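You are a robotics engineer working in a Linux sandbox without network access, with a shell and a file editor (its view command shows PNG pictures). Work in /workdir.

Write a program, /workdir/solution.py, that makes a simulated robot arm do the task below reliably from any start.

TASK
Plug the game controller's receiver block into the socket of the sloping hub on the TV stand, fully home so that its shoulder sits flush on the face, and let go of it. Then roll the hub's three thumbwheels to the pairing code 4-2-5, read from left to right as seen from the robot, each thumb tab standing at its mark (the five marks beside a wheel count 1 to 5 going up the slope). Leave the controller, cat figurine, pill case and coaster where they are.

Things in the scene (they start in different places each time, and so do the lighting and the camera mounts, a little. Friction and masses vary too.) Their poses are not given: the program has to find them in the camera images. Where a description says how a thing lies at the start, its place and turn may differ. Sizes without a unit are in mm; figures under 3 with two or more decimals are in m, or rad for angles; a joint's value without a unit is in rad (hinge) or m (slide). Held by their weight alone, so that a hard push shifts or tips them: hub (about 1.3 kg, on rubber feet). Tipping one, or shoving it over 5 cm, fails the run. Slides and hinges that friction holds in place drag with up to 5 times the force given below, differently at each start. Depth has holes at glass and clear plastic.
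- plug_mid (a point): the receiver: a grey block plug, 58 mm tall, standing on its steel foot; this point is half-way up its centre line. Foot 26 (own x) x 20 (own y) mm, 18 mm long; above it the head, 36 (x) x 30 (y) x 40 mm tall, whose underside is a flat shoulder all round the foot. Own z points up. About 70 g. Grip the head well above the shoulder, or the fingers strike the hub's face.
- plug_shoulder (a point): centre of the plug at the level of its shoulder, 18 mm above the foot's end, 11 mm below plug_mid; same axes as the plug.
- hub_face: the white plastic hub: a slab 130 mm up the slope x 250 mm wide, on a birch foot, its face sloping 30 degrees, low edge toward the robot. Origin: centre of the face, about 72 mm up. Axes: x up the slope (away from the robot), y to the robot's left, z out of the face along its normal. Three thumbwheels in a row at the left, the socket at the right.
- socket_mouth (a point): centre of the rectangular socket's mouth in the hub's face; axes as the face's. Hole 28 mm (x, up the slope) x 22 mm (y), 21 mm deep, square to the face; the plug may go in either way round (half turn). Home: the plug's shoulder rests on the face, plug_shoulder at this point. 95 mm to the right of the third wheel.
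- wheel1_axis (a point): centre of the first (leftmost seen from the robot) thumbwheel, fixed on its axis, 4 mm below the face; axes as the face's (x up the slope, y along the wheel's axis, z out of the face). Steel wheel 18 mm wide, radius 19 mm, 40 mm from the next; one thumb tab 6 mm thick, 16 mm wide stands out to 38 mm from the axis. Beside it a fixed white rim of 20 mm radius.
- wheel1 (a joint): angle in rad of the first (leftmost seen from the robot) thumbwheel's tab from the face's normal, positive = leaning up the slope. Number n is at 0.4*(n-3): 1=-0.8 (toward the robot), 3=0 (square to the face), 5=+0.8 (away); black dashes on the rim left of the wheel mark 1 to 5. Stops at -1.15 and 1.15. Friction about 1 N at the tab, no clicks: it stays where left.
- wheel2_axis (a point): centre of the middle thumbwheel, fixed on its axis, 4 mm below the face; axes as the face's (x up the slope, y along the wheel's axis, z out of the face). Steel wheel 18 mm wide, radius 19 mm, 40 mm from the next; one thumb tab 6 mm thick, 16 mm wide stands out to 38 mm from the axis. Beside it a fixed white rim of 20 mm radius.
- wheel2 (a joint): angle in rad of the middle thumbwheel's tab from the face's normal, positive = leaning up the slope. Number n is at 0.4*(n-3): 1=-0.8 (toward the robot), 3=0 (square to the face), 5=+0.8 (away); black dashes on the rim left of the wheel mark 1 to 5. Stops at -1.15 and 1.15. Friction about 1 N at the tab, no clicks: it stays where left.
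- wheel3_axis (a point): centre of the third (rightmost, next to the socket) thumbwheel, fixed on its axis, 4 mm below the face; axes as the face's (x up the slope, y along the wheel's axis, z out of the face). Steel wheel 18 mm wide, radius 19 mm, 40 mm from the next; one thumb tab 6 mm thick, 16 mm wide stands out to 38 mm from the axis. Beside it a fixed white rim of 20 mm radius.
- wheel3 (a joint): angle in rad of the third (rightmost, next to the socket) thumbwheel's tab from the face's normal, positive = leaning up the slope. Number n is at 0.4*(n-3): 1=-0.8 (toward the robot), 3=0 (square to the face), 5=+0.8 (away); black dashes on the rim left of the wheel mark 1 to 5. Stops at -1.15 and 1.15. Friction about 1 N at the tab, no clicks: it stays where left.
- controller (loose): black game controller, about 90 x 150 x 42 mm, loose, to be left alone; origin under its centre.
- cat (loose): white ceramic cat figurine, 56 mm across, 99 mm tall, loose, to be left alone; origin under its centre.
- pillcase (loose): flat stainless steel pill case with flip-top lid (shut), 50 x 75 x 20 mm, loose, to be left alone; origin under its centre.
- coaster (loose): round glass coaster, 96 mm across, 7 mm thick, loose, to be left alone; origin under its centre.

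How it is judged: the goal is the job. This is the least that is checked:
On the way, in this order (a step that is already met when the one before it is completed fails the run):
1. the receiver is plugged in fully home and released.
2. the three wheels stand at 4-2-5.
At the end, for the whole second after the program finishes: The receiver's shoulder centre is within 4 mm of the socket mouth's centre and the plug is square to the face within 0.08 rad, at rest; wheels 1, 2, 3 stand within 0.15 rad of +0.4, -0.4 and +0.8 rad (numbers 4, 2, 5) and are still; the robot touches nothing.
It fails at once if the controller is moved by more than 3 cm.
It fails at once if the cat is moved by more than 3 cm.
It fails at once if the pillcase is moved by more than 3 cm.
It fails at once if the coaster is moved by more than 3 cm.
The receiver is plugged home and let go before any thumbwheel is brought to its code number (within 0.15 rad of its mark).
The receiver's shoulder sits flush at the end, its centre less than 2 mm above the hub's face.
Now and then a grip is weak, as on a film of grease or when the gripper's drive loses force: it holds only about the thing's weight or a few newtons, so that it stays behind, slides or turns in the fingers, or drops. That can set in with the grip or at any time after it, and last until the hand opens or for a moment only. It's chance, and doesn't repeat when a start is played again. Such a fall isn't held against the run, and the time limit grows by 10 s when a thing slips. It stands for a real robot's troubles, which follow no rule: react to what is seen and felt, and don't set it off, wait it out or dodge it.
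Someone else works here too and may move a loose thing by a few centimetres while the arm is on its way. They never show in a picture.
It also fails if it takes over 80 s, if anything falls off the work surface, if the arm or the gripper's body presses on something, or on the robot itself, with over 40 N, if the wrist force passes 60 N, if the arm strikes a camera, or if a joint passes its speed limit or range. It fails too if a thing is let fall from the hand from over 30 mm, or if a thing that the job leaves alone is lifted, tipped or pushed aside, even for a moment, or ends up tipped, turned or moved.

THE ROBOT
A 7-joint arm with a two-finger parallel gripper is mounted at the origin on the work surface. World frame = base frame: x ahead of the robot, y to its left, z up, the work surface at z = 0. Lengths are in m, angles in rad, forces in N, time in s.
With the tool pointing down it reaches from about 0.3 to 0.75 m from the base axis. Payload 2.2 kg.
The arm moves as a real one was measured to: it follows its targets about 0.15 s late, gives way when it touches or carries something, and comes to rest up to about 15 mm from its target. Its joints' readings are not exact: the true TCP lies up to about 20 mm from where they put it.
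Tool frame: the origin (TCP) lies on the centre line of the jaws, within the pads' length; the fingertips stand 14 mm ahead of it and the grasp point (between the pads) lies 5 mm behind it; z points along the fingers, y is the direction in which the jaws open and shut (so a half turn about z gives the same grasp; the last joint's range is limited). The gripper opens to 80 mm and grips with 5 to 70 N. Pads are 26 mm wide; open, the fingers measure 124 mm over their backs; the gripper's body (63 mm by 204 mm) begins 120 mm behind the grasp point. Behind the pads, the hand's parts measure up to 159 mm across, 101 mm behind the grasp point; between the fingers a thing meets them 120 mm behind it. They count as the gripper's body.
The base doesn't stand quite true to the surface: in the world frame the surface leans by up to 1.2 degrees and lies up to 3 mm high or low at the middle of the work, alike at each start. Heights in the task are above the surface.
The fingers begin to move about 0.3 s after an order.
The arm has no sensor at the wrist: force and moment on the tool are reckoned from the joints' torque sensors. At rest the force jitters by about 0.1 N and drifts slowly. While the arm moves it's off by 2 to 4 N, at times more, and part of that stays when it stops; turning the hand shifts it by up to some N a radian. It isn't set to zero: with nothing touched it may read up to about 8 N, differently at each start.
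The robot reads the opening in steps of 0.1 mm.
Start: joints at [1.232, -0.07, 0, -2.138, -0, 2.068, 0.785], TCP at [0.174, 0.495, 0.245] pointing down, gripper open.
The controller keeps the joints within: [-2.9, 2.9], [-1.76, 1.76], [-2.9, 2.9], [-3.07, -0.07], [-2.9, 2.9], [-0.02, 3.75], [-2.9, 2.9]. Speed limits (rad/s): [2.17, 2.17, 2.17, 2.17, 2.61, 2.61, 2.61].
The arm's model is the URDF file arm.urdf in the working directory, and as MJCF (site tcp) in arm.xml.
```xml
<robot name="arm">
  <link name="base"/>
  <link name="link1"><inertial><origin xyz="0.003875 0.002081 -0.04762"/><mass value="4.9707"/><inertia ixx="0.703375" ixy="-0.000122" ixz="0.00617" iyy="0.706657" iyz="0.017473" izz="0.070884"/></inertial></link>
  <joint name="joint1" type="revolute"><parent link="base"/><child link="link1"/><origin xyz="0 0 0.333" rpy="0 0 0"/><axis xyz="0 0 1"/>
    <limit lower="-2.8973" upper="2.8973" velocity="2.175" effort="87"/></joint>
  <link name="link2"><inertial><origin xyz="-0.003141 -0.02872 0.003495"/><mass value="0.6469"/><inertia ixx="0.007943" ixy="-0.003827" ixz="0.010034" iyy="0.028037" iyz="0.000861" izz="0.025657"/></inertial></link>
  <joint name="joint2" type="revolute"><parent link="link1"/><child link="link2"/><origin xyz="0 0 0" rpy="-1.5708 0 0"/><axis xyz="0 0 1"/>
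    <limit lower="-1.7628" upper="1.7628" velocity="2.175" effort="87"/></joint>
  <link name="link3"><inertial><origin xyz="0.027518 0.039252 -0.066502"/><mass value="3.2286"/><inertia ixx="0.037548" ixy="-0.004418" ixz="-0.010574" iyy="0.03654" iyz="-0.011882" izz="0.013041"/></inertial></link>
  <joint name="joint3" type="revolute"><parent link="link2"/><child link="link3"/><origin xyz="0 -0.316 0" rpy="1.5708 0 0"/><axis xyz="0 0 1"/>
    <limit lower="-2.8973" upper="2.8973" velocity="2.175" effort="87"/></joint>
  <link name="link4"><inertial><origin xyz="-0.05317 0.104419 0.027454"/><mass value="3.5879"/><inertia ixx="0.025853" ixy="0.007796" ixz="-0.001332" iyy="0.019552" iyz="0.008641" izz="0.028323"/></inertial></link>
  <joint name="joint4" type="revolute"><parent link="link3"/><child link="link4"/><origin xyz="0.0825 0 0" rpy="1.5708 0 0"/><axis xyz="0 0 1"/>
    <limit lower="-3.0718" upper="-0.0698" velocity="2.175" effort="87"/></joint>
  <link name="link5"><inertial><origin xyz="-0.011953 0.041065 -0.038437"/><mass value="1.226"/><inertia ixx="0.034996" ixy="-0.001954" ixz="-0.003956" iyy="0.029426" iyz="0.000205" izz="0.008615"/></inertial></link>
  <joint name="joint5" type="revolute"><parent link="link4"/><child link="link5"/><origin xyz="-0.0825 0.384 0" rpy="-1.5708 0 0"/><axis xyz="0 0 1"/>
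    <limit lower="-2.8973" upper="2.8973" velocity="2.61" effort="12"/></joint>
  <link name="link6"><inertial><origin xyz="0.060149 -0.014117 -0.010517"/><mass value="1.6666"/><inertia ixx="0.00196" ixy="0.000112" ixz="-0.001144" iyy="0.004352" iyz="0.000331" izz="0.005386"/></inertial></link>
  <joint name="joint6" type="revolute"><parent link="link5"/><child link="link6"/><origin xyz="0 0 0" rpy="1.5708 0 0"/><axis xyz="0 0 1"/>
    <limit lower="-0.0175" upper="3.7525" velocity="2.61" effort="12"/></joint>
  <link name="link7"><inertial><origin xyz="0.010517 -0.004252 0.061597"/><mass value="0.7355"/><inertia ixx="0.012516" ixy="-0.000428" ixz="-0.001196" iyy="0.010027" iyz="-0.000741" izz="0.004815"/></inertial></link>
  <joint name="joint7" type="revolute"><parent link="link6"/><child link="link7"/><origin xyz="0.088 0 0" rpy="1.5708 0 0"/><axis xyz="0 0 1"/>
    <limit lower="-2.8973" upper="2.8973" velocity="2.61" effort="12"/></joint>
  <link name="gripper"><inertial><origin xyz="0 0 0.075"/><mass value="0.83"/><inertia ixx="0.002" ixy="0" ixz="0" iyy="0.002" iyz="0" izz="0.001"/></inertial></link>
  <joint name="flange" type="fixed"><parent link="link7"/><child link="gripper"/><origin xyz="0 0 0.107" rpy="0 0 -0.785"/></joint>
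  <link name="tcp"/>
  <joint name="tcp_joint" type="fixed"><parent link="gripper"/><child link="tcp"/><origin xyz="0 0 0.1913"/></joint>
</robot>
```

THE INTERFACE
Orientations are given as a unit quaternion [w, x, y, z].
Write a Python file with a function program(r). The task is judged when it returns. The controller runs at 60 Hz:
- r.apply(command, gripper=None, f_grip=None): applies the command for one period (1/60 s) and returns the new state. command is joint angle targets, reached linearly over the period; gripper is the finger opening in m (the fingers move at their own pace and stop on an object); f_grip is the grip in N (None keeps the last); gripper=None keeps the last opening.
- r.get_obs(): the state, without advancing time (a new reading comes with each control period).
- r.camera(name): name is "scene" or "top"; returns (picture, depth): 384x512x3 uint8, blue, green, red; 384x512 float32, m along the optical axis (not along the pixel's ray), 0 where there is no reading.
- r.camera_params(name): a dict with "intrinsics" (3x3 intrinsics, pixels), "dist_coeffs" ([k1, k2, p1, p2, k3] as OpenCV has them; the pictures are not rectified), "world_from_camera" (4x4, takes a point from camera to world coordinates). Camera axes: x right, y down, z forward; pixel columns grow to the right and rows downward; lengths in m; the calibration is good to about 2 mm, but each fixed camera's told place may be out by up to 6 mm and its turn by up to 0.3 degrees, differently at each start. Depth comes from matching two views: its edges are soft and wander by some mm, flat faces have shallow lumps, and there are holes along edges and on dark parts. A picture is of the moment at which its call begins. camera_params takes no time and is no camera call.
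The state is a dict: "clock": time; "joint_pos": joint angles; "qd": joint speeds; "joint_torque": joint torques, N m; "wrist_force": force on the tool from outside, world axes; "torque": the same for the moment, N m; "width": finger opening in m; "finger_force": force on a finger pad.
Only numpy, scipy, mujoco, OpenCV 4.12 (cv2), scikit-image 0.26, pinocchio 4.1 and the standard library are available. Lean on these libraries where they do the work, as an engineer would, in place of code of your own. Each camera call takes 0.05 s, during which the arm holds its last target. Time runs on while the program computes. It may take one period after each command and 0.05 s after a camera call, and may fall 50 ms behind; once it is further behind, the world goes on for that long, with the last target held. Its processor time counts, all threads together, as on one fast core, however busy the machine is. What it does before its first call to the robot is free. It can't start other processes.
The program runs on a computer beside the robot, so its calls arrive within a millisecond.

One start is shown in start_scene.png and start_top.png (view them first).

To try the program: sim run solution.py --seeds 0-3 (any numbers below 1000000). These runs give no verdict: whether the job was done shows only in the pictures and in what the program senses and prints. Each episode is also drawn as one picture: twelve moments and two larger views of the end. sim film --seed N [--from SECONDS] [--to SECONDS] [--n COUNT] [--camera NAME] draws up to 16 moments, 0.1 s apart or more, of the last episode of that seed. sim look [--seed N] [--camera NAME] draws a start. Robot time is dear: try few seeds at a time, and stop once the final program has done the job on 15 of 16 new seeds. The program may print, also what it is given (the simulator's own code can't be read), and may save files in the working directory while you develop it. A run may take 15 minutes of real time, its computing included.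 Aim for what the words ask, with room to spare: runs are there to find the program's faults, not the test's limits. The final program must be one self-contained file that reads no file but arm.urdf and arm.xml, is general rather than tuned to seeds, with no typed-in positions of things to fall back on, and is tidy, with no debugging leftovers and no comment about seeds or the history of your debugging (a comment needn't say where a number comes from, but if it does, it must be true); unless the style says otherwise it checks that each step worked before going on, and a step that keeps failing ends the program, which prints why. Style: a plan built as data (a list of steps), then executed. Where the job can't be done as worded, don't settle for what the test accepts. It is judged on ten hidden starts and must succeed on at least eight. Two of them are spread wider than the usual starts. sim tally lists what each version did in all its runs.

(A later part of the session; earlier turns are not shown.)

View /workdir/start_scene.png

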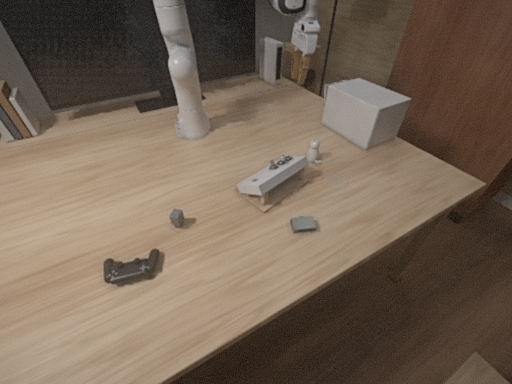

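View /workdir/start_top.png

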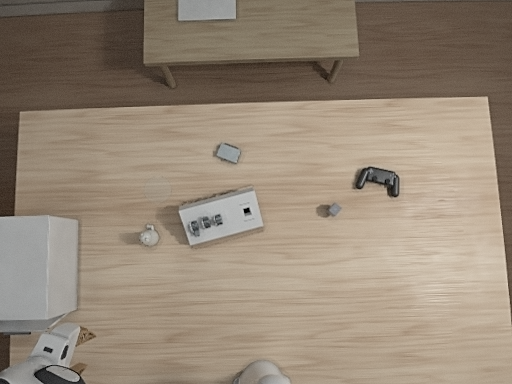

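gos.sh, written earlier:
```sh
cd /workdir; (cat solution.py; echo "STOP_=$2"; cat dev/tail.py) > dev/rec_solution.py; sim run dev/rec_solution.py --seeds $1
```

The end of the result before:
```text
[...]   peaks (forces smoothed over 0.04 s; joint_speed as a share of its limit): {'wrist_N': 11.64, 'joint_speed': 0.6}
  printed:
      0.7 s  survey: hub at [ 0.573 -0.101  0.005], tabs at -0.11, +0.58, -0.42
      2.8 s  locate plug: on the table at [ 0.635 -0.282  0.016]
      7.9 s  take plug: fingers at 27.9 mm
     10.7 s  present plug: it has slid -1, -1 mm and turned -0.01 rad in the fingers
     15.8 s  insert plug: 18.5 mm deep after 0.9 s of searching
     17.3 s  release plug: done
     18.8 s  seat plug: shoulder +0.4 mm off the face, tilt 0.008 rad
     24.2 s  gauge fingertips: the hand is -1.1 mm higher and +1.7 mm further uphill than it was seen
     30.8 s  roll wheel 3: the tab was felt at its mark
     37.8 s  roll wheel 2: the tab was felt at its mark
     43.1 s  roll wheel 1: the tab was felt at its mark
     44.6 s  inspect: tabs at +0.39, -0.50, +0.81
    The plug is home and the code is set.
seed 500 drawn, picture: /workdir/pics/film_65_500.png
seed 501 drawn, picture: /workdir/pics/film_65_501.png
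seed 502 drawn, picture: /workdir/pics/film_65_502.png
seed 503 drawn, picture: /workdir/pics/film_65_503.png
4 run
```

```bash
cd /workdir && sim film --seed 501 --from 21 --to 26 --n 12; bash dev/gos.sh 501 27 | grep " s  \|rec \|upset\|peaks"
```

View /workdir/pics/film_65_501.png

```text
picture: /workdir/pics/part_9_501.png
  peaks (forces smoothed over 0.04 s; joint_speed as a share of its limit): {'wrist_N': 21.36, 'joint_speed': 0.51}
      0.7 s  survey: hub at [0.484 0.173 0.036], tabs at -0.83, +0.63, -0.28
      3.0 s  locate plug: on the table at [ 0.499 -0.348  0.015]
      8.0 s  take plug: fingers at 28.0 mm
     11.6 s  present plug: it has slid -2, -0 mm and turned +0.02 rad in the fingers
     18.1 s  insert plug: 15.4 mm deep after 2.0 s of searching
     19.7 s  release plug: done
     21.2 s  seat plug: shoulder +0.2 mm off the face, tilt 0.009 rad
     22.4 s  gauge fingertips: failed: the hand met something on its way
     22.8 s  gauge fingertips: failed: the hand met something on its way
     23.5 s  gauge fingertips: failed: the hand met something on its way
     23.9 s  gauge fingertips: failed: the hand met something on its way
    rec 1361
```

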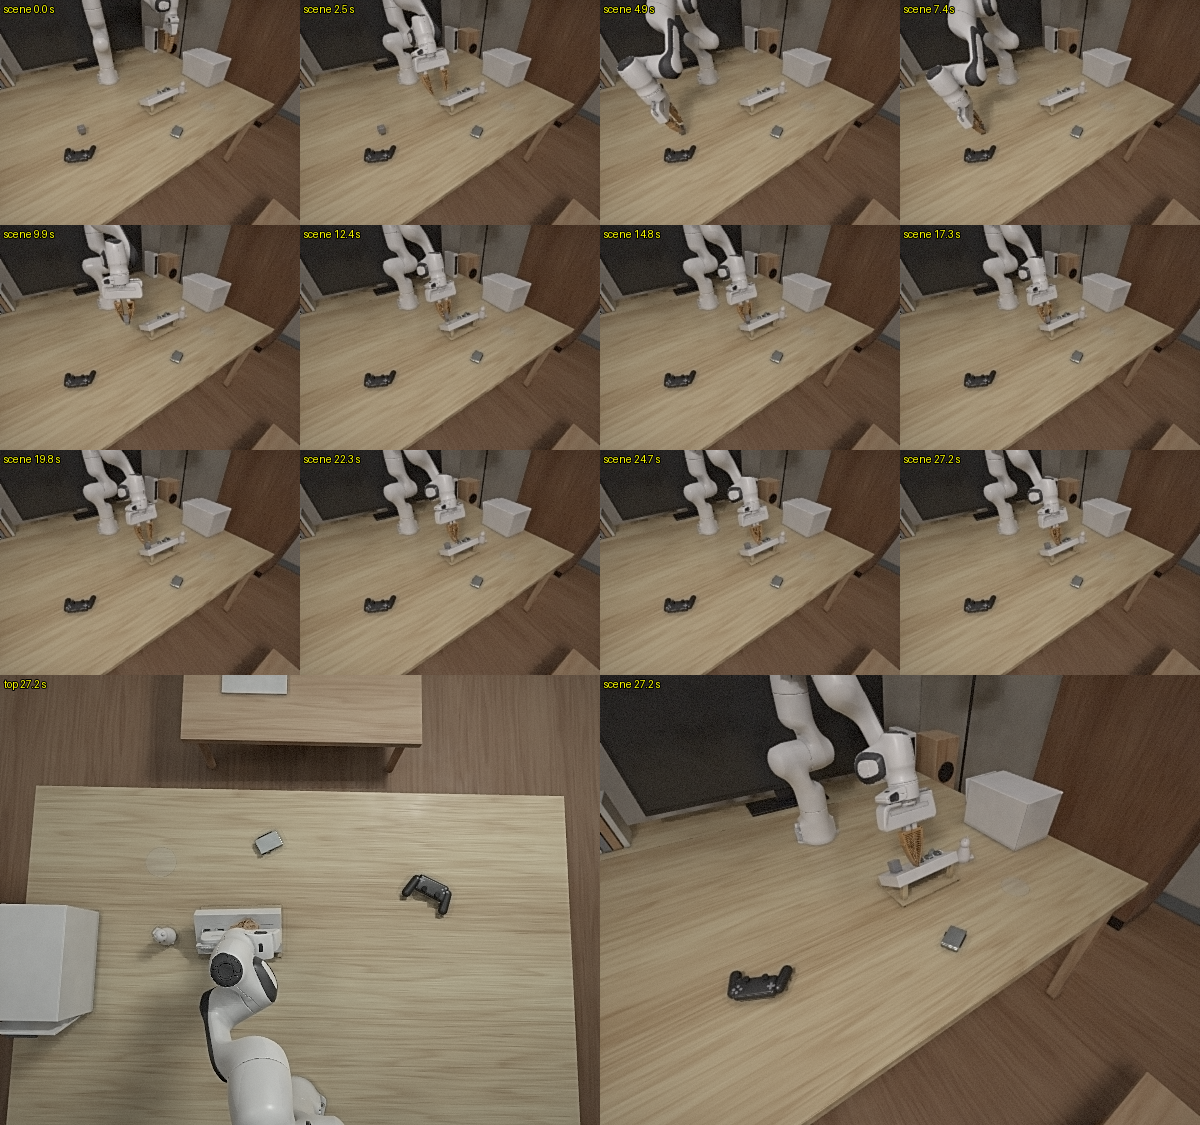

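```bash
cd /workdir && python dev/s3.py 1361 21.2 23 3; python dev/s1.py 1361 3 4 5 1| cut -c1-200
```

View /workdir/dev/a.png

```text
21.26   [ -0.1 -85.9  86.9] err [-0.4 -0.7  0.4 -0.7  1.5  0.7] F [-1.1  2.6 -1.8] w 0.5 0.0
21.31   [ -0.  -85.9  86.9] err [-0.4 -0.7  0.4 -0.7  1.4  0.7] F [-1.   2.5 -1.9] w 0.5 0.0
21.36   [ -0.  -85.9  86.9] err [-0.4 -0.7  0.4 -0.7  1.4  0.7] F [-0.7  2.4 -1.8] w 0.5 0.0
21.41   [ -0.2 -85.5  86.8] err [-0.6 -0.4  0.3 -0.5  1.8  0.4] F [-0.9  1.5 -1.4] w 0.5 0.0
21.46   [  0.2 -84.3  86.7] err [-0.6  0.4  0.4  0.3  1.7 -0.1] F [-1.6  1.  -0.5] w 0.5 0.0
21.51   [  1.7 -82.3  86.5] err [ 0.   1.4  0.6  1.7  0.6 -0.9] F [-1.3  1.8 -0.1] w 0.5 0.0
21.56   [  4.3 -79.8  86. ] err [ 1.   2.2  0.9  3.1 -1.3 -1.3] F [-1.9  2.   0.1] w 0.5 0.0
21.61   [  7.3 -77.   85.1] err [ 1.9  2.5  1.1  3.9 -3.1 -1.7] F [-2.7  0.8 -0.1] w 0.5 0.0
21.66   [ 10.7 -74.3  83.6] err [ 2.4  2.1  1.1  4.  -4.5 -2.5] F [-2.1  0.3  0. ] w 0.5 0.0
21.71   [ 14.  -71.   81.5] err [ 2.2  1.4  0.8  3.6 -5.1 -2.6] F [-1.6  0.4  1.1] w 0.5 0.0
21.76   [ 17.8 -67.1  79. ] err [ 1.9  0.6  0.4  3.3 -5.7 -3. ] F [-2.1  0.3  0.5] w 0.5 0.0
21.81   [ 21.9 -62.5  76. ] err [ 1.3 -0.1 -0.1  3.1 -5.6 -3.3] F [-2.   0.9 -0. ] w 0.5 0.0
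21.86   [ 26.1 -57.3  73. ] err [ 0.7 -0.6 -0.5  2.8 -5.  -3.7] F [-1.   0.9  0. ] w 0.5 0.0
21.91   [ 30.3 -51.7  69.9] err [ 0.2 -0.6 -0.9  2.8 -4.2 -3.7] F [-0.7  1.7 -0. ] w 0.5 0.0
21.96   [ 34.5 -46.2  66.5] err [-0.1 -0.3 -1.   2.9 -3.4 -3.6] F [-1.5  2.1  0.8] w 0.5 0.0
22.01   [ 38.2 -41.3  62.6] err [-0.2  0.1 -1.1  3.1 -2.7 -3.5] F [-0.6  2.3  1.3] w 0.5 0.0
22.06   [ 40.  -37.8  57.9] err [-1.6 -0.1 -1.3  1.9  0.7 -3. ] F [-1.   2.6  1.1] w 0.5 0.0
22.11   [ 41.  -35.6  52.6] err [-3.2 -0.9 -1.4 -0.5  5.3 -2.4] F [-2.1  2.3  0.7] w 0.5 0.0
22.16   [ 42.  -34.1  47.2] err [-4.1 -1.6 -1.3 -2.4  8.  -1.8] F [-2.   2.7  0.9] w 0.5 0.0
22.21   [ 43.5 -32.8  41.9] err [-3.8 -1.8 -1.  -3.   7.9 -1.3] F [-0.8  2.6  0.9] w 0.5 0.0
22.26   [ 45.1 -31.7  37.1] err [-2.8 -1.5 -0.5 -2.5  5.8 -1. ] F [-0.8  3.   0.1] w 0.5 0.0
22.31   [ 46.4 -30.8  32.9] err [-1.6 -0.8  0.  -1.7  3.4 -0.5] F [-1.7  2.2  5.7] w 0.5 0.4
22.36   [ 46.6 -30.6  30.1] err [-1.3 -0.6  1.1 -2.6  3.7  0.4] F [-4.9  0.3 20.3] w 0.5 15.2
22.41   [ 47.1 -30.4  30.5] err [-0.7 -0.4  4.3 -3.2  2.   0.8] F [-6.7 -0.2 17. ] w 0.5 8.5
22.46   [ 47.4 -30.4  30.8] err [-0.4 -0.4  6.5 -3.6  0.8  1.2] F [-6.5  0.2 10.7] w 0.5 6.1
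22.51   [ 47.4 -30.4  30.9] err [ 0.4  0.1  0.7 -0.6 -2.   0.6] F [-6.1 -0.2  9.7] w 0.5 5.6
22.56   [ 47.5 -30.4  31.2] err [ 0.5  0.1  1.  -0.7 -2.2  0.6] F [-6.4  0.2  8.1] w 0.5 4.4
22.61   [ 47.5 -30.4  31.8] err [ 0.5  0.1  1.4 -1.3 -1.7  1.1] F [-5.2  1.2  3.1] w 0.5 2.1
22.66   [ 48.8 -29.8  33.1] err [ 1.7  0.7  1.9 -0.4 -4.5  1.5] F [-2.3  0.9 -1.8] w 0.5 0.1
22.71   [ 50.9 -28.6  35.1] err [ 3.7  1.8  2.   1.5 -9.1  0.8] F [-1.6  1.6 -1.7] w 0.5 0.0
22.76   [ 52.9 -27.5  37.9] err [  5.6   2.9   1.6   3.1 -13.1  -0.9] F [-1.3  3.4 -1.2] w 0.5 0.0
22.81   [ 53.7 -27.   41. ] err [  6.2   3.3   0.4   3.4 -13.5  -2.4] F [-0.7  2.4 -1.7] w 0.5 0.0
22.86   [ 53.  -27.3  43.8] err [  5.4   2.9  -1.1   2.5 -10.5  -3. ] F [-0.2  2.  -1.1] w 0.5 0.0
22.91   [ 52.9 -27.5  45.2] err [-0.6 -0.4  5.3 -0.3  2.4 -0.6] F [ 0.1  2.9 -0.9] w 0.5 0.0
22.96   [ 52.7 -27.7  44.6] err [-0.8 -0.6  4.6 -0.6  2.1  1.1] F [ 0.9  3.  -1.4] w 0.5 0.0
0 0.3 hand innov [0. 0. 0. 0. 0. 0.] hub [483.79 173.4   36.3 ] [('plug', [33.0, 55.0]), ('plug', [37.0, 60.0]), ('plug', [19.0, 51.0]), ('plug', [23.0, 54.0]), ('plug', [30.0, 60.0]), ('plug', [33.0,
1 2.9 hand innov [-5.68  0.43  4.5  -0.15 -1.79  2.31] hub [10.88  1.34 -1.77] [('plug', [34.0, 55.0]), ('plug', [37.0, 60.0]), ('plug', [28.0, 57.0]), ('plug', [37.0, 60.0]), ('plug', [17.0, 51.0]), 
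     plug table [ 498.54 -348.39   17.97] [  1.74  -2.41  -0.03   0.26  -0.06 386.2 ]
2 5.2 hand innov [ 6.78  7.92 -3.96 13.67 -5.5   1.39] hub [-0.72  3.54 -1.29] [('hand', [35.0, 55.0]), ('hand', [35.0, 55.0]), ('plug', [19.0, 32.0])]
     plug table [ 496.83 -345.35   17.99] [  0.03   0.63  -0.01   0.39  -0.09 398.66]
3 11.3 hand innov [-1.78 -0.71  1.68  1.48 -0.95 -0.47] hub [-0.45  1.73 -2.41] [('plug', [18.0, 37.0]), ('plug', [25.0, 45.0]), ('plug', [25.0, 41.0]), ('plug', [27.0, 46.0]), ('plug', [16.0, 39.0]),
     plug hand [ 2.41 -0.04 26.11] [-2.67 -0.04 -0.49 -0.02 16.14 -0.2 ]
4 13.0 hand innov [-0.06 -0.04 -0.76  0.39 -0.05 -0.63] hub [-0.34  0.12 -0.48] [('hub', [165.0, 241.0]), ('hand', [40.0, 92.0]), ('hand', [40.0, 91.0]), ('plug', [27.0, 47.0])]
     plug hand [ 1.99 -0.04 25.42] [-3.09 -0.04 -1.18 -0.12 22.4  -0.24]
5 21.1 hand innov [-0.46  0.49  1.31  0.8  -1.17  0.  ] hub [ 0.3   0.67 -2.23] [('hand', [31.0, 63.0]), ('hand', [30.0, 63.0]), ('plug', [36.0, 56.0]), ('plug', [36.0, 57.0]), ('plug', [36.0, 59.0]),
     plug hub [ -0.11 -84.69   0.24] [ -0.11   0.31  -5.76  -0.52  -9.38 -11.93]
```

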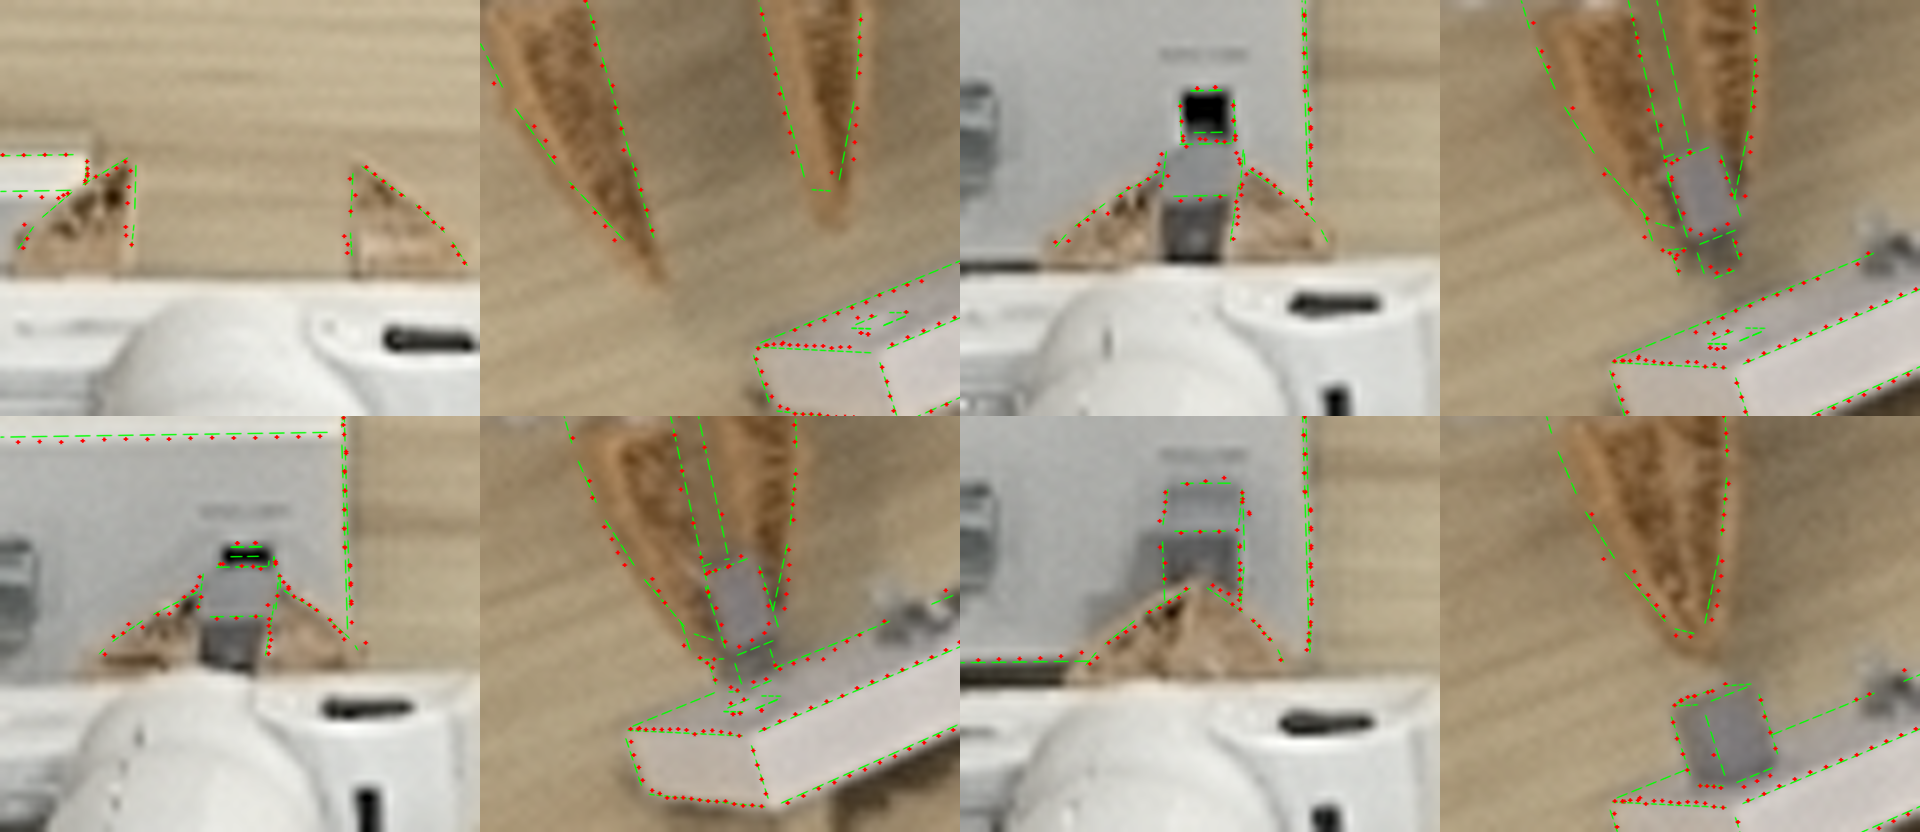

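```bash
cd /workdir && cat > dev/s20.py <<'E'
from rp import *
import solution as S,pickle,os
from scipy.optimize import minimize
from multiprocessing import Pool
def shift(b,half,up,sig,scale,back,start=np.zeros(3)):
    S.Window.HALF=half;H=b.frame('hand');f=b.fingers;b.fingers=[]
    W=[Window(b,n,carry(H,(0,0,-up))) for n in CAMERAS];b.fingers=f
    parts=list((p,H) for p in f)
    if b.plug_on=='hand':parts+=[(p,b.frame('plug')) for p in PLUG]
    elif b.plug_on:
        for w in W:w.fixed=w.with_plug(b.frame('plug'))
    def cost(d):
        c=0
        for w in W:
            dr=w.fixed
            for p,T in parts:dr=w.add(dr,p,pose(d*MM)@T)
            bd=w.backdrop-.08+back;e=np.minimum(w.blur(dr[0],sig),bd)-np.minimum(w.depth,bd);c+=np.sum(np.log1p((e/scale)**2)*(w.depth>0))
        return c
    r=minimize(cost,start,method='Nelder-Mead',options=dict(initial_simplex=start+np.vstack([-3*np.ones(3),10*np.eye(3)-3]),xatol=.4,fatol=1e9))
    return r.x*MM,r.nfev
D=[]
for k in '9570 4820 2783 9968 2852 8675 6381 653 9279 1361'.split():
    L=load(k);S_=L['steps'];tend=L['looks'][-1]['t']
    T=[s for s in S_ if s[1]['clock']<tend-(12 if k!='9279' else 5)][-1][2] if k!='1361' else None
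    I=[]
    for i,l in enumerate(L['looks']):
        if 'after' not in l or not any('hand' in f[0] for f in l['fits']):continue
        b=at(L,i,'after');R=inv(b.frame('hub'))@b.frame('hand')
        if np.linalg.norm(R[:2,3]-SOCKET[:2])<.02:I.append((k,i,b,R[:3,3]+(0,0,-.015) if T is None else (inv(b.frame('hub',T))@b.hand(b.q,T))[:3,3]))
    D+=I[-3:]
def run(a):
    E=[];N=[]
    for k,i,b,truth in D:
        d,n=shift(b,*a);E.append((carry(inv(b.frame('hub')),b.frame('hand')[:3,3]+d)-truth)*1e3);N.append(n)
    return a,np.array(E),np.mean(N)
if __name__=='__main__':
    E=np.array([((inv(b.frame('hub'))@b.frame('hand'))[:3,3]-t)*1e3 for k,i,b,t in D]);print('edges',E[:-3].mean(0),E[:-3].std(0))
    print([d[:2] for d in D])
    with Pool(4) as p:
      for a,E,n in p.map(run,[(14,.015,1.25,.005,.08),(18,.025,1.25,.005,.08),(18,.025,1.25,.012,.08),(18,.025,1.0,.008,.08),(18,.025,1.6,.008,.08),(18,.025,1.25,.008,.2),(22,.035,1.25,.008,.08),(18,.025,1.25,.008,.04)]):
        print(a,'n %.0f'%n,'mean',E[:-3].mean(0),'sd',E[:-3].std(0),'501:',E[-3:].round(1).tolist());print('    x',E[:,0].round(1));print('    z',E[:,2].round(1))
E
OMP_NUM_THREADS=1 OPENBLAS_NUM_THREADS=1 python dev/s20.py
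```

```text
edges [-1.97 -0.22  0.94] [1.76 0.42 0.59]
[('9570', 4), ('9570', 5), ('9570', 6), ('4820', 6), ('4820', 7), ('4820', 8), ('2783', 4), ('2783', 5), ('2783', 6), ('9968', 8), ('9968', 9), ('9968', 10), ('2852', 8), ('2852', 9), ('2852', 10), ('8675', 5), ('8675', 6), ('8675', 7), ('6381', 3), ('6381', 4), ('6381', 5), ('653', 3), ('653', 4), ('653', 5), ('9279', 2), ('1361', 3), ('1361', 4), ('1361', 5)]
(14, 0.015, 1.25, 0.005, 0.08) n 47 mean [-3.19 -0.76 -2.9 ] sd [1.75 1.1  2.92] 501: [[-2.8, 0.7, 1.5], [-4.4, 0.6, 2.0], [-7.7, 2.8, -9.7]]
    x [-2.1 -3.1 -2.5 -3.5 -2.  -3.8 -3.  -2.1 -3.5 -0.4 -0.6 -4.1 -6.  -5.3 -5.8 -3.1 -3.1 -5.7 -2.7 -2.  -7.5 -1.4 -1.  -2.  -3.4 -2.8 -4.4 -7.7]
    z [-2.8 -2.  -6.  -3.  -3.7 -6.3 -2.3 -1.4 -5.9  0.3 -0.5 -4.6 -5.6 -2.9 -1.9  3.   3.7 -8.  -2.4 -1.4 -6.4 -1.8 -0.2 -3.  -7.6  1.5  2.  -9.7]
(18, 0.025, 1.25, 0.005, 0.08) n 47 mean [-3.36 -1.14 -3.02] sd [1.72 0.97 3.12] 501: [[-1.3, 0.2, 5.7], [-3.1, 0.6, 5.7], [-5.9, 2.3, -2.2]]
    x [-2.5 -3.3 -7.  -2.7 -1.4 -3.8 -3.3 -2.1 -4.8 -1.4 -0.7 -4.3 -5.  -5.2 -6.  -2.7 -3.4 -5.7 -2.1 -1.9 -6.5 -2.  -1.4 -2.7 -2.3 -1.3 -3.1 -5.9]
    z [-3.6 -2.4 -9.8  0.7 -1.1 -5.4 -3.  -1.2 -7.4 -2.4 -1.5 -5.3 -3.9 -2.7 -2.7  3.1  2.7 -8.9 -1.6  0.2 -5.3 -2.6 -0.7 -4.5 -6.4  5.7  5.7 -2.2]
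(18, 0.025, 1.25, 0.012, 0.08) n 45 mean [-3.14 -1.23 -3.18] sd [1.59 0.91 2.51] 501: [[-1.3, 0.1, 7.3], [-3.0, 0.2, 5.8], [-4.3, 2.1, -0.9]]
    x [-2.9 -3.  -3.2 -2.6 -0.5 -3.8 -3.4 -2.6 -4.3 -0.9 -0.8 -4.6 -5.1 -4.6 -6.  -3.  -3.3 -5.4 -2.3 -1.  -6.6 -2.1 -1.6 -3.2 -1.8 -1.3 -3.  -4.3]
    z [-4.2 -2.3 -7.5  0.5  0.3 -5.2 -3.3 -2.6 -6.1 -1.7 -1.2 -6.  -4.5 -3.3 -3.8  1.2  1.6 -5.5 -1.8 -0.4 -4.9 -3.2 -2.4 -6.5 -6.5  7.3  5.8 -0.9]
(18, 0.025, 1.0, 0.008, 0.08) n 45 mean [-3.28 -1.04 -1.81] sd [1.38 0.89 2.53] 501: [[-1.6, 0.3, 7.3], [-3.1, 0.5, 5.8], [-5.0, 1.7, -0.6]]
    x [-2.4 -3.2 -3.  -3.  -1.5 -3.7 -3.8 -2.1 -4.  -1.2 -0.6 -3.8 -5.3 -5.2 -5.5 -3.4 -3.6 -5.8 -3.2 -2.3 -5.6 -2.3 -1.8 -3.2 -2.5 -1.6 -3.1 -5. ]
    z [-2.2 -0.5 -7.1  0.7 -0.  -3.8 -2.6 -0.9 -5.1 -0.3  0.2 -3.6 -2.9 -0.6 -0.4  2.4  2.9 -6.8 -0.8  0.5 -1.9 -3.  -0.4 -4.9 -4.2  7.3  5.8 -0.6]
(18, 0.025, 1.6, 0.008, 0.08) n 47 mean [-3.11 -1.36 -4.69] sd [1.73 1.16 3.59] 501: [[-0.1, 0.2, 7.7], [-2.3, -0.3, 7.0], [-4.5, -1.1, 2.1]]
    x [-2.2 -3.7 -4.7 -1.6 -1.  -4.1 -4.  -2.3 -4.9 -1.4 -0.8 -4.7 -3.5 -4.1 -6.8 -2.6 -3.1 -5.8 -1.4 -1.1 -6.3 -1.1 -1.1 -3.1 -2.2 -0.1 -2.3 -4.5]
    z [ -4.6  -3.3 -11.1   1.1  -0.6  -8.2  -5.5  -3.1  -9.1  -4.2  -2.9  -8.9  -5.7  -5.7  -6.    2.    2.1  -9.2  -2.1  -1.1  -8.3  -3.5  -3.2  -8.5  -7.4   7.7   7.    2.1]
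(18, 0.025, 1.25, 0.008, 0.2) n 44 mean [-2.24 -1.28 -0.25] sd [1.41 0.72 2.01] 501: [[-0.8, -0.1, 5.9], [-2.8, 0.2, 6.0], [-4.2, 2.3, -0.6]]
    x [-1.2 -2.6 -2.7 -2.4 -0.3 -2.7 -2.4 -2.  -2.9 -0.3  0.1 -2.6 -3.9 -4.4 -3.8 -3.3 -2.9 -4.  -1.5 -1.1 -5.4 -1.4 -1.1 -1.3  0.2 -0.8 -2.8 -4.2]
    z [ 0.6  1.2 -5.2  1.6  2.1 -3.3 -0.2  0.6 -2.7  0.4  1.2 -1.2 -1.5 -0.8  0.   2.4  4.2 -1.2  0.4  0.7 -2.6 -0.8  1.2 -0.4 -2.9  5.9  6.  -0.6]
(22, 0.035, 1.25, 0.008, 0.08) n 44 mean [-1.27 -2.47  3.11] sd [0.99 1.07 1.68] 501: [[0.6, -0.4, 14.6], [-2.1, 0.5, 8.2], [-3.0, 2.2, 4.9]]
    x [-0.8 -1.5 -0.4 -2.4 -0.1 -0.6 -1.5 -1.3 -0.1 -0.6  0.6 -1.4 -1.6 -2.6 -2.4 -2.5 -2.5 -2.9 -1.3 -0.7 -3.1 -0.5 -0.8 -0.7 -0.3  0.6 -2.1 -3. ]
    z [ 2.6  4.2  1.   2.7  5.5  6.   2.2  1.7  6.1  0.9  3.6  5.1  3.5  1.3  4.6  4.   4.9  4.1  3.3  2.7  3.2  0.6  0.2  1.4  2.3 14.6  8.2  4.9]
(18, 0.025, 1.25, 0.008, 0.04) n 47 mean [-3.77 -1.17 -3.51] sd [1.74 0.96 3.48] 501: [[-1.3, 0.1, 7.4], [-2.8, -0.4, 6.8], [-4.5, -0.6, 3.6]]
    x [-2.7 -3.4 -6.8 -2.8 -1.4 -3.9 -3.2 -2.2 -5.8 -1.8 -0.9 -4.9 -4.7 -5.  -7.5 -3.4 -3.2 -6.2 -3.5 -3.6 -6.4 -1.8 -1.7 -4.4 -3.1 -1.3 -2.8 -4.5]
    z [ -4.2  -2.7 -10.    1.5   0.8  -4.9  -3.3  -1.9  -9.   -2.4  -1.2  -6.3  -3.8  -2.9  -4.3   1.8   1.8  -9.8  -1.   -0.1  -4.6  -2.9  -2.1  -9.8  -6.6   7.4   6.8   3.6]
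```

```bash
cd /workdir && cat > dev/s21.py <<'E'
from rp import *
import solution as S
from scipy.optimize import minimize
from multiprocessing import Pool
def shift(b,half=18,up=.025,sig=1.25,scale=.008,back=.2):
    S.Window.HALF=half;H=b.frame('hand');f=b.fingers;b.fingers=[]
    W=[Window(b,n,carry(H,(0,0,-up))) for n in CAMERAS];b.fingers=f
    for w in W:
        if b.plug_on:w.fixed=w.with_plug(b.frame('plug'))
    def cost(d):
        c=0
        for w in W:
            dr=w.fixed
            for p in f:dr=w.add(dr,p,pose(d*MM)@H)
            bd=w.backdrop-.08+back;e=np.minimum(w.blur(dr[0],sig),bd)-np.minimum(w.depth,bd);c+=np.sum(np.log1p((e/scale)**2)*(w.depth>0))
        return c
    r=minimize(cost,np.zeros(3),method='Nelder-Mead',options=dict(initial_simplex=np.vstack([-3*np.ones(3),10*np.eye(3)-3]),xatol=.5,fatol=1e9))
    return r.x*MM
V={'now':lambda s:colour_distance(s)*(s[...,0]>.4*s[...,2]),
'b-.3r':lambda s:1.4*np.maximum(s[...,0]-.3*s[...,2],0),
'b-.4r':lambda s:1.8*np.maximum(s[...,0]-.4*s[...,2],0),
'pol.55':lambda s:colour_distance(s)*(s[...,0]>.55*s[...,2])}
KS='9570 4820 2783 9968 2852 8675 6381 653 9279 1361'.split()
LS={k:load(k) for k in KS}
def run(a):
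    name,mode=a;f=V[name];S.Edges.strength=lambda self,st:f(st) if self.body=='hand' else colour_distance(st)
    out=[];log=[]
    for k in KS:
        L=LS[k];tend=L['looks'][-1]['t'];T=[s for s in L['steps'] if s[1]['clock']<tend-(12 if k!='9279' else 5)][-1][2]
        st=L['looks'][1]['state'];lg=[]
        for i,l in enumerate(L['looks']):
            if i==0 or 'after' not in l or not any('hand' in x[0] for x in l['fits']):continue
            b=at(L,i);on,base,xp=b.plug_on,b.plug_base,b.x[b.PLUG].copy();b.restore(st);b.put_plug(on,base,[1e-3]*6);b.x[b.PLUG]=xp
            if k=='1361' and on=='hand':b.x[b.PLUG[2]]-=.015
            b.forget(b.SLACK,1*MM);b.loosen(b.JOINTS,.0007)
            if any('hub' in x[0] for x in l['fits']):b.loosen(b.HUB,[.0007,.0007,.004]);b.fit({'hub':2})
            first=i==1
            if mode=='none':q=share(b.refit({'hand':10 if first else 3})['hand']);lg.append('%.2f'%q)
            else:
                if first or mode=='all':
                    for rep in range(1+first):
                        d=shift(b);rel=lambda x:carry(inv(b.frame('table',x)),b.frame('hand',x)[:3,3]);goal=carry(inv(b.frame('table')),b.frame('hand')[:3,3]+d)
                        s0=b.save()
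                        if rep:b.P=P0
                        P0=b.P.copy();b.observe(lambda x:rel(x)-goal,2*MM)
                s1=b.save();p0=b.frame('hand')[:3,3];q=share(b.refit({'hand':1.5})['hand']);mv=np.linalg.norm(b.frame('hand')[:3,3]-p0)*1e3;lg.append('%.2f/%.0f'%(q,mv))
                if mv>6 or q<.3:b.restore(s1)
            st=b.save();R=(inv(b.frame('hub'))@b.frame('hand'))[:3,3]
            if np.linalg.norm(R[:2]-SOCKET[:2])<.025:
                tr=(inv(b.frame('hub',T))@b.hand(b.q,T))[:3,3]+((0,0,-.015) if k=='1361' else 0);e=(R-tr)*1e3
        out.append(e);log.append(lg)
    return a,np.array(out),log
if __name__=='__main__':
    with Pool(4) as p:
        for a,E,log in p.map(run,[(n,m) for m in('none','first','all') for n in V]):
            print(a,'x',E[:,0].round(1),'y sd %.1f'%E[:-1,1].std(),'z',E[:,2].round(1));print('     ',log[-1],log[0],log[5])
E
OMP_NUM_THREADS=1 OPENBLAS_NUM_THREADS=1 python dev/s21.py
```

```text
('now', 'none') x [-4.3 -1.9 -1.5 -0.7 -0.1 -7.1 -1.2 -0.3 -0.2  0.1] y sd 0.3 z [ 1.6  1.8  0.8  0.4  0.1  0.9  0.9  1.1  1.6 17.5]
      ['0.49', '0.63', '0.39', '0.44', '0.49'] ['0.71', '0.60', '0.74', '0.72', '0.67', '0.72'] ['0.75', '0.84', '0.75', '0.86', '0.67', '0.74', '0.70']
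('b-.3r', 'none') x [-4.3 -2.1 -1.8 -1.3 -1.9 -6.6 -0.8 -0.8 -1.3  0.8] y sd 0.3 z [ 0.4  0.7 -0.3 -1.3 -2.9  0.1  0.5 -0.9 -2.5 17.7]
      ['0.24', '0.34', '0.26', '0.27', '0.35'] ['0.54', '0.24', '0.55', '0.54', '0.46', '0.50'] ['0.59', '0.53', '0.63', '0.50', '0.59', '0.63', '0.62']
('b-.4r', 'none') x [-3.8 -2.2 -2.  -1.4 -2.9 -6.5 -0.7 -0.6 -0.3 -8.1] y sd 0.4 z [ 0.9  0.2 -0.8 -1.7 -4.3  0.   0.5 -0.9 -1.1  1.5]
      ['0.26', '0.36', '0.25', '0.29', '0.36'] ['0.43', '0.19', '0.36', '0.37', '0.33', '0.38'] ['0.45', '0.30', '0.49', '0.31', '0.51', '0.55', '0.57']
('pol.55', 'none') x [-5.  -3.  -0.7 -2.4 -0.6 -7.6 -1.3 -1.5 -0.   0.4] y sd 0.5 z [-2.4 -1.   2.3 -2.9 -1.6 -1.7  0.3 -2.2  0.9 17.8]
      ['0.40', '0.29', '0.39', '0.41', '0.38'] ['0.47', '0.50', '0.33', '0.37', '0.39', '0.50'] ['0.51', '0.61', '0.52', '0.54', '0.47', '0.57', '0.56']
('now', 'first') x [-4.3 -1.9 -1.4 -0.7 -0.1 -7.  -1.3 -0.4 -0.4 -8. ] y sd 0.3 z [1.4 1.7 1.  0.4 0.2 0.9 0.9 1.  1.3 3.5]
      ['0.59/3', '0.82/1', '0.41/1', '0.49/0', '0.46/2'] ['0.71/1', '0.60/3', '0.75/2', '0.72/1', '0.67/1', '0.73/1'] ['0.76/1', '0.84/3', '0.74/1', '0.86/1', '0.67/1', '0.73/2', '0.71/1']
('b-.3r', 'first') x [-4.2 -2.2 -1.6 -1.3 -1.5 -6.6 -0.9 -0.9 -1.6 -9.3] y sd 0.3 z [ 0.4  0.5 -0.1 -1.4 -2.8  0.1  0.3 -1.  -3.4  1. ]
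      ['0.25/3', '0.55/1', '0.24/1', '0.29/1', '0.32/1'] ['0.54/2', '0.24/3', '0.54/2', '0.55/1', '0.47/1', '0.50/1'] ['0.60/1', '0.53/4', '0.62/1', '0.49/1', '0.59/1', '0.63/1', '0.62/1']
('b-.4r', 'first') x [-4.  -2.5 -1.6 -1.4 -3.1 -6.3 -1.  -0.7 -1.4 -9. ] y sd 0.5 z [ 0.6 -0.3 -0.3 -1.7 -4.2 -0.1  0.  -1.1 -3.3  0.7]
      ['0.24/3', '0.34/0', '0.27/1', '0.30/0', '0.36/1'] ['0.43/2', '0.19/3', '0.37/2', '0.38/1', '0.33/1', '0.38/2'] ['0.45/1', '0.30/5', '0.48/0', '0.29/5', '0.51/1', '0.55/1', '0.57/2']
('pol.55', 'first') x [-4.9 -3.  -0.5 -2.3 -0.4 -7.6 -1.4 -1.5 -0.3 -6.6] y sd 0.6 z [-2.5 -1.   2.6 -2.9 -1.4 -1.5  0.  -2.2  0.7 -0.4]
      ['0.60/3', '0.51/2', '0.43/2', '0.47/1', '0.57/1'] ['0.47/1', '0.49/4', '0.32/2', '0.36/2', '0.38/1', '0.50/2'] ['0.51/2', '0.61/4', '0.52/2', '0.54/1', '0.48/2', '0.57/3', '0.58/1']
('now', 'all') x [-4.9 -2.6 -1.9 -0.9 -3.7 -6.8 -2.4 -0.7 -0.7 -8.4] y sd 0.4 z [ 0.   0.8  0.1  0.1 -0.3  0.9 -0.   0.6  0.6  2.7]
      ['0.59/3', '0.82/0', '0.41/1', '0.52/1', '0.44/2'] ['0.71/1', '0.60/2', '0.74/1', '0.74/1', '0.64/1', '0.73/1'] ['0.76/1', '0.85/1', '0.74/0', '0.86/1', '0.67/0', '0.74/1', '0.70/1']
('b-.3r', 'all') x [-4.4 -2.8 -2.1 -1.5 -3.5 -6.5 -2.2 -1.2 -1.4 -8.9] y sd 0.4 z [-0.2 -0.7 -0.8 -1.4 -2.6 -0.  -1.1 -1.3 -3.1  1.3]
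      ['0.25/3', '0.55/0', '0.24/1', '0.29/1', '0.32/1'] ['0.54/2', '0.24/2', '0.56/1', '0.55/0', '0.47/0', '0.50/1'] ['0.60/1', '0.53/2', '0.63/1', '0.51/1', '0.61/1', '0.63/1', '0.62/1']
('b-.4r', 'all') x [-4.4 -3.1 -2.2 -1.6 -3.6 -6.3 -2.1 -1.1 -1.2 -8.8] y sd 0.4 z [-0.4 -1.5 -1.1 -1.8 -3.3 -0.  -1.6 -1.3 -3.1  0.8]
      ['0.24/3', '0.34/0', '0.26/1', '0.29/1', '0.36/1'] ['0.43/2', '0.19/1', '0.38/1', '0.39/0', '0.35/1', '0.38/1'] ['0.45/1', '0.30/1', '0.50/1', '0.31/1', '0.52/1', '0.55/1', '0.56/1']
('pol.55', 'all') x [-5.  -3.6 -1.9 -2.1 -3.7 -6.9 -2.7 -1.4 -1.8 -6.3] y sd 0.6 z [-2.7 -2.3  0.3 -2.5 -4.9 -1.1 -1.4 -1.9 -3.5 -0.3]
      ['0.60/3', '0.49/1', '0.40/1', '0.46/1', '0.58/1'] ['0.47/1', '0.51/2', '0.35/2', '0.37/1', '0.39/1', '0.51/1'] ['0.51/2', '0.61/1', '0.50/1', '0.55/1', '0.49/1', '0.57/1', '0.54/1']
```

```bash
cd /workdir && cat > /tmp/e.py <<'E'
import sys;sys.path.insert(0,'dev');import ed;from ed import *
rep("from scipy import ndimage","from scipy import ndimage, optimize")
between('''    """Draws what one camera should see round a point''','''    def add(self, drawing''','''    """Draws what one camera should see round a point, to compare with what it gave.

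    The fixed drawing has no tabs and no plug. Whatever lies further than beyond behind the point counts alike."""

    FINE = 2

    def __init__(self, belief, name, centre, half=14, beyond=0.08, with_fingers=True):
        camera, self.from_world, self.hub = belief.cameras[name], inv(belief.frame(name)), belief.frame("hub")
        centre = carry(self.from_world, centre)
        u, v = np.clip(np.round(camera.project(centre)), half, np.array([511, 383]) - half).astype(int)
        window = np.s_[v - half:v + half + 1, u - half:u + half + 1]
        self.picture, self.depth = camera.picture[window], camera.depth[window]
        self.backdrop, self.size = centre[2] + beyond, 2 * half + 1
        fine = (np.arange(self.size * self.FINE) + 0.5) / self.FINE - 0.5 - half
        self.gaps = np.arange(-half, half + 1)[:, None] - fine
        self.rays = camera.rays(np.dstack(np.meshgrid(u + fine, v + fine))).reshape(-1, 3)
        self.fixed = np.full(len(self.rays), 3.0), np.zeros(len(self.rays), int)
        parts = [(TABLE_TOP, belief.frame("table")), (SLAB, self.hub)]
        parts += [(part, self.hub @ pose(axle)) for axle in AXLES for part in (WHEEL, RIM)]
        parts += [(part, belief.frame("hand")) for part in PALM + (belief.fingers if with_fingers else [])]
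        for prism, T in parts:
            self.fixed = self.add(self.fixed, prism, T)

''')
rep('''    def with_plug(self, T):
        return self.add(self.add(self.fixed, PLUG[0], T), PLUG[1], T)
''','''    def with_body(self, prisms, T):
        drawing = self.fixed
        for prism in prisms:
            drawing = self.add(drawing, prism, T)
        return drawing
''')
rep("window.with_plug(T)","window.with_body(PLUG, T)")
rep('view.with_plug(belief.frame("plug"))','view.with_body(PLUG, belief.frame("plug"))')
rep('''def depth_support(belief, near):''','''def place_hand(belief):
    """Find the fingers by depth, which is good to a few millimetres in any light; return whether they were found."""
    start, hand = belief.save(), belief.frame("hand")
    for _ in range(2):
        windows = [Window(belief, name, carry(hand, (0, 0, -25 * MM)), 18, 0.2, False) for name in CAMERAS]

        def misfit(shift):
            return sum(w.depth_misfit([w.with_body(belief.fingers, pose(shift) @ hand)])[0] for w in windows)

        simplex = (np.eye(4, 3) * 10 - 3) * MM
        best = optimize.minimize(misfit, np.zeros(3), method="Nelder-Mead",
                                 options={"initial_simplex": simplex, "xatol": 0.5 * MM, "fatol": np.inf})
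        if best.fun > sum(w.depth_misfit([w.fixed])[0] for w in windows) - 300:
            belief.restore(start)
            return False
        seen = carry(inv(belief.frame("table")), hand[:3, 3] + best.x)
        belief.P = start[1]
        belief.observe(lambda x: carry(inv(belief.frame("table", x)), belief.frame("hand", x)[:3, 3]) - seen, 2 * MM)
        hand = belief.frame("hand")
    return True


def match_hand(belief):
    """Correct the hand's pose by the fingers' outlines, unless they match badly or lead far astray."""
    start, before = belief.save(), belief.frame("hand")
    quality = share(belief.refit({"hand": 2})["hand"])
    good = quality > 0.35 and np.linalg.norm((belief.frame("hand") - before)[:3, 3]) < 8 * MM
    if not good:
        belief.restore(start)
    return good


def depth_support(belief, near):''')
between('''        start = belief.save()
        seen_before =''','''    def note_clutter''','''        if not (self.hand_known and match_hand(belief)) and place_hand(belief):
            match_hand(belief)
            self.hand_known = True

''')
rep('''"""Take pictures and correct the hand's pose, and the hub's if asked; return whether the hand's is known."""''','''"""Take pictures and correct the hand's pose, and the hub's if asked."""''')
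rep("        return self.look()\n","        self.look()\n")
rep('''            if not self.go_to_lookout(bearing + aside):
''','''            self.go_to_lookout(bearing + aside)
            if not self.hand_known:
''')
rep('''        self.deadline = TIME_LIMIT
''','''        self.deadline = TIME_LIMIT
        self.hand_known = False
''')
between('''        for aim in track[ramp // 2''','''    def move(self''','''        track = track[ramp // 2:len(track) - ramp // 2]
        for i, aim in enumerate(track):
            self.step(aim)
            if np.linalg.norm(self.force - unloaded) > force_limit:
                self.stop()
                start, earlier = self.q, track[max(i - 24, 0)]
                for part in np.sin(np.linspace(0, np.pi / 2, 36)) ** 2:
                    self.step(start + part * (earlier - start))
                self.wait(0.2)
                raise StepFailed("the hand met something on its way")

''')
rep('''    def feel_slab(self, side, place, normal, *way_there):''','''    def feel_slab(self, side, place, normal, gap, *way_there):''')
rep("arm, belief, gap = self.arm, self.belief, 7 * MM\n        hover","arm, belief = self.arm, self.belief\n        hover")
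between('''        higher = self.feel_slab''','''        self.arm.move(at(-1, edge + (0.008''','''        higher = self.feel_slab(1, face, (0, 0, 1), 11 * MM, at(1, face + (0, 0, 0.045)))
        over_the_edge = at(1, face + (0, 0, 0.015)), at(-1, edge + (0.018, -0.04, 0.024))
        uphill = self.feel_slab(-1, edge, (1, 0, 0), 7 * MM, *over_the_edge)
''')
done()
E
python /tmp/e.py; awk 'length>120{print FILENAME": "FNR": "length}' solution.py
cat > dev/s22.py <<'E'
from rp import *
import solution as S,glob
rng=np.random.default_rng(0)
for k in '1361 9570 4820 2783 9968 2852 8675 6381 653 9279 2741 1962 3249 3985 2902 1 3305'.split():
    L=load(k);b=at(L,1,'after');ref=carry(inv(b.frame('table')),b.frame('hand')[:3,3])-carry(inv(b.frame('table')),b.frame('hub')[:3,3]);o=[]
    for t in range(4):
        b=at(L,1);b.x[b.JOINTS]+=rng.normal(size=7)*.007*(t>0);t0=time.time();ok=place_hand(b);t0=time.time()-t0
        rel=lambda:(carry(inv(b.frame('table')),b.frame('hand')[:3,3])-carry(inv(b.frame('table')),b.frame('hub')[:3,3])-ref)*1e3
        d=rel();m=match_hand(b);o.append('%d%d %s>%s'%(ok,m,d.round(),rel().round()))
    print(k,*o,'%.2fs'%t0,sep=' | ')
E
OMP_NUM_THREADS=1 OPENBLAS_NUM_THREADS=1 python dev/s22.py
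```

```text
1361 | 11 [  4.   0. -25.]>[  2.   1. -20.] | 11 [  4.   1. -24.]>[  2.   1. -20.] | 11 [  4.   0. -23.]>[  3.   1. -20.] | 11 [  3.   0. -25.]>[  2.   1. -20.] | 0.44s
9570 | 11 [ 3. -1. -1.]>[ 0. -0. -0.] | 11 [ 3. -1. -2.]>[-0.  0. -1.] | 11 [ 3. -1. -1.]>[ 0. -0. -0.] | 11 [ 3. -1. -1.]>[-0.  0. -0.] | 0.42s
4820 | 11 [-1.  0. -5.]>[-0. -0. -1.] | 11 [-0.  0. -5.]>[-0.  0. -1.] | 11 [-1.  1. -5.]>[-0.  0. -1.] | 11 [ 0.  0. -4.]>[-0. -0. -1.] | 0.47s
2783 | 11 [1. 0. 4.]>[ 0. -0.  1.] | 11 [2. 0. 4.]>[0. 0. 1.] | 11 [1. 0. 3.]>[-0. -0.  1.] | 11 [1. 0. 4.]>[ 0. -0.  1.] | 0.53s
9968 | 11 [-0.  0. -3.]>[-0.  0. -1.] | 11 [-0.  1. -4.]>[-0.  0. -2.] | 11 [-1.  0. -3.]>[-0.  0. -1.] | 11 [-1.  1. -2.]>[-0. -0. -1.] | 0.61s
2852 | 11 [3. 1. 2.]>[ 0. -0.  0.] | 11 [1. 1. 2.]>[ 0. -0.  0.] | 11 [1. 1. 1.]>[ 0. -0.  0.] | 11 [ 3.  1. -0.]>[ 0.  0. -0.] | 0.63s
8675 | 11 [ 3. -1. -1.]>[ 0.  0. -0.] | 11 [ 2. -2. -0.]>[ 0.  0. -0.] | 11 [ 3. -1. -0.]>[ 0.  0. -0.] | 11 [ 3. -2.  1.]>[ 0. -0.  0.] | 0.65s
6381 | 11 [-1.  0.  1.]>[ 0. -0.  0.] | 11 [-2.  0.  0.]>[-0. -0. -0.] | 11 [-1. -0.  1.]>[-0. -0. -0.] | 11 [-1. -0.  0.]>[-0. -0. -0.] | 0.63s
653 | 11 [ 1.  3. -3.]>[-0.  0. -0.] | 11 [-1.  3. -6.]>[-0.  0. -1.] | 11 [ 0.  3. -1.]>[-0. -0. -0.] | 11 [-0.  3. -4.]>[-0.  0. -1.] | 0.59s
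9279 | 11 [ 3.  0. -1.]>[-0.  0. -1.] | 11 [ 2.  0. -0.]>[ 0.  0. -0.] | 11 [ 2.  1. -2.]>[ 0.  0. -0.] | 11 [ 2.  0. -1.]>[-0. -0. -1.] | 0.61s
2741 | 11 [ 2.  0. -4.]>[-0.  0. -1.] | 11 [ 2. -1. -3.]>[-0.  0. -1.] | 11 [ 2. -0. -4.]>[-0.  0. -1.] | 11 [ 3. -1. -2.]>[-0.  0. -0.] | 0.61s
1962 | 11 [ 1. -1. -3.]>[-0.  0. -1.] | 11 [ 1. -1. -2.]>[-0.  0. -1.] | 11 [ 1. -1. -2.]>[-0.  0. -1.] | 11 [ 1. -1. -3.]>[-0.  0. -1.] | 0.56s
3249 | 11 [ 2. -0.  2.]>[ 0. -0.  0.] | 11 [3. 0. 1.]>[ 0. -0.  0.] | 11 [2. 0. 1.]>[ 0.  0. -0.] | 11 [3. 0. 1.]>[0. 0. 0.] | 0.50s
3985 | 11 [-1.  0. -7.]>[-0.  0. -2.] | 11 [-1. -0. -7.]>[ 0.  0. -2.] | 11 [-1. -0. -7.]>[ 0.  0. -2.] | 11 [-1. -0. -6.]>[ 0.  0. -2.] | 0.56s
2902 | 11 [ 0.  1. -3.]>[ 0.  0. -1.] | 11 [-0.  1. -4.]>[ 0. -0. -1.] | 11 [ 1.  0. -3.]>[ 0.  0. -1.] | 11 [ 0.  1. -4.]>[ 0.  0. -1.] | 0.42s
1 | 11 [-0.  1. -5.]>[-0.  0. -1.] | 11 [ 0.  1. -5.]>[-0.  0. -1.] | 11 [-0.  1. -6.]>[-0.  0. -1.] | 11 [-0.  1. -6.]>[-0.  0. -1.] | 0.51s
3305 | 11 [ 2.  0. -4.]>[ 0.  0. -1.] | 11 [ 1.  1. -6.]>[-0.  0. -1.] | 11 [ 2.  1. -6.]>[-0.  0. -1.] | 11 [ 1.  0. -2.]>[ 0.  0. -0.] | 0.48s
```

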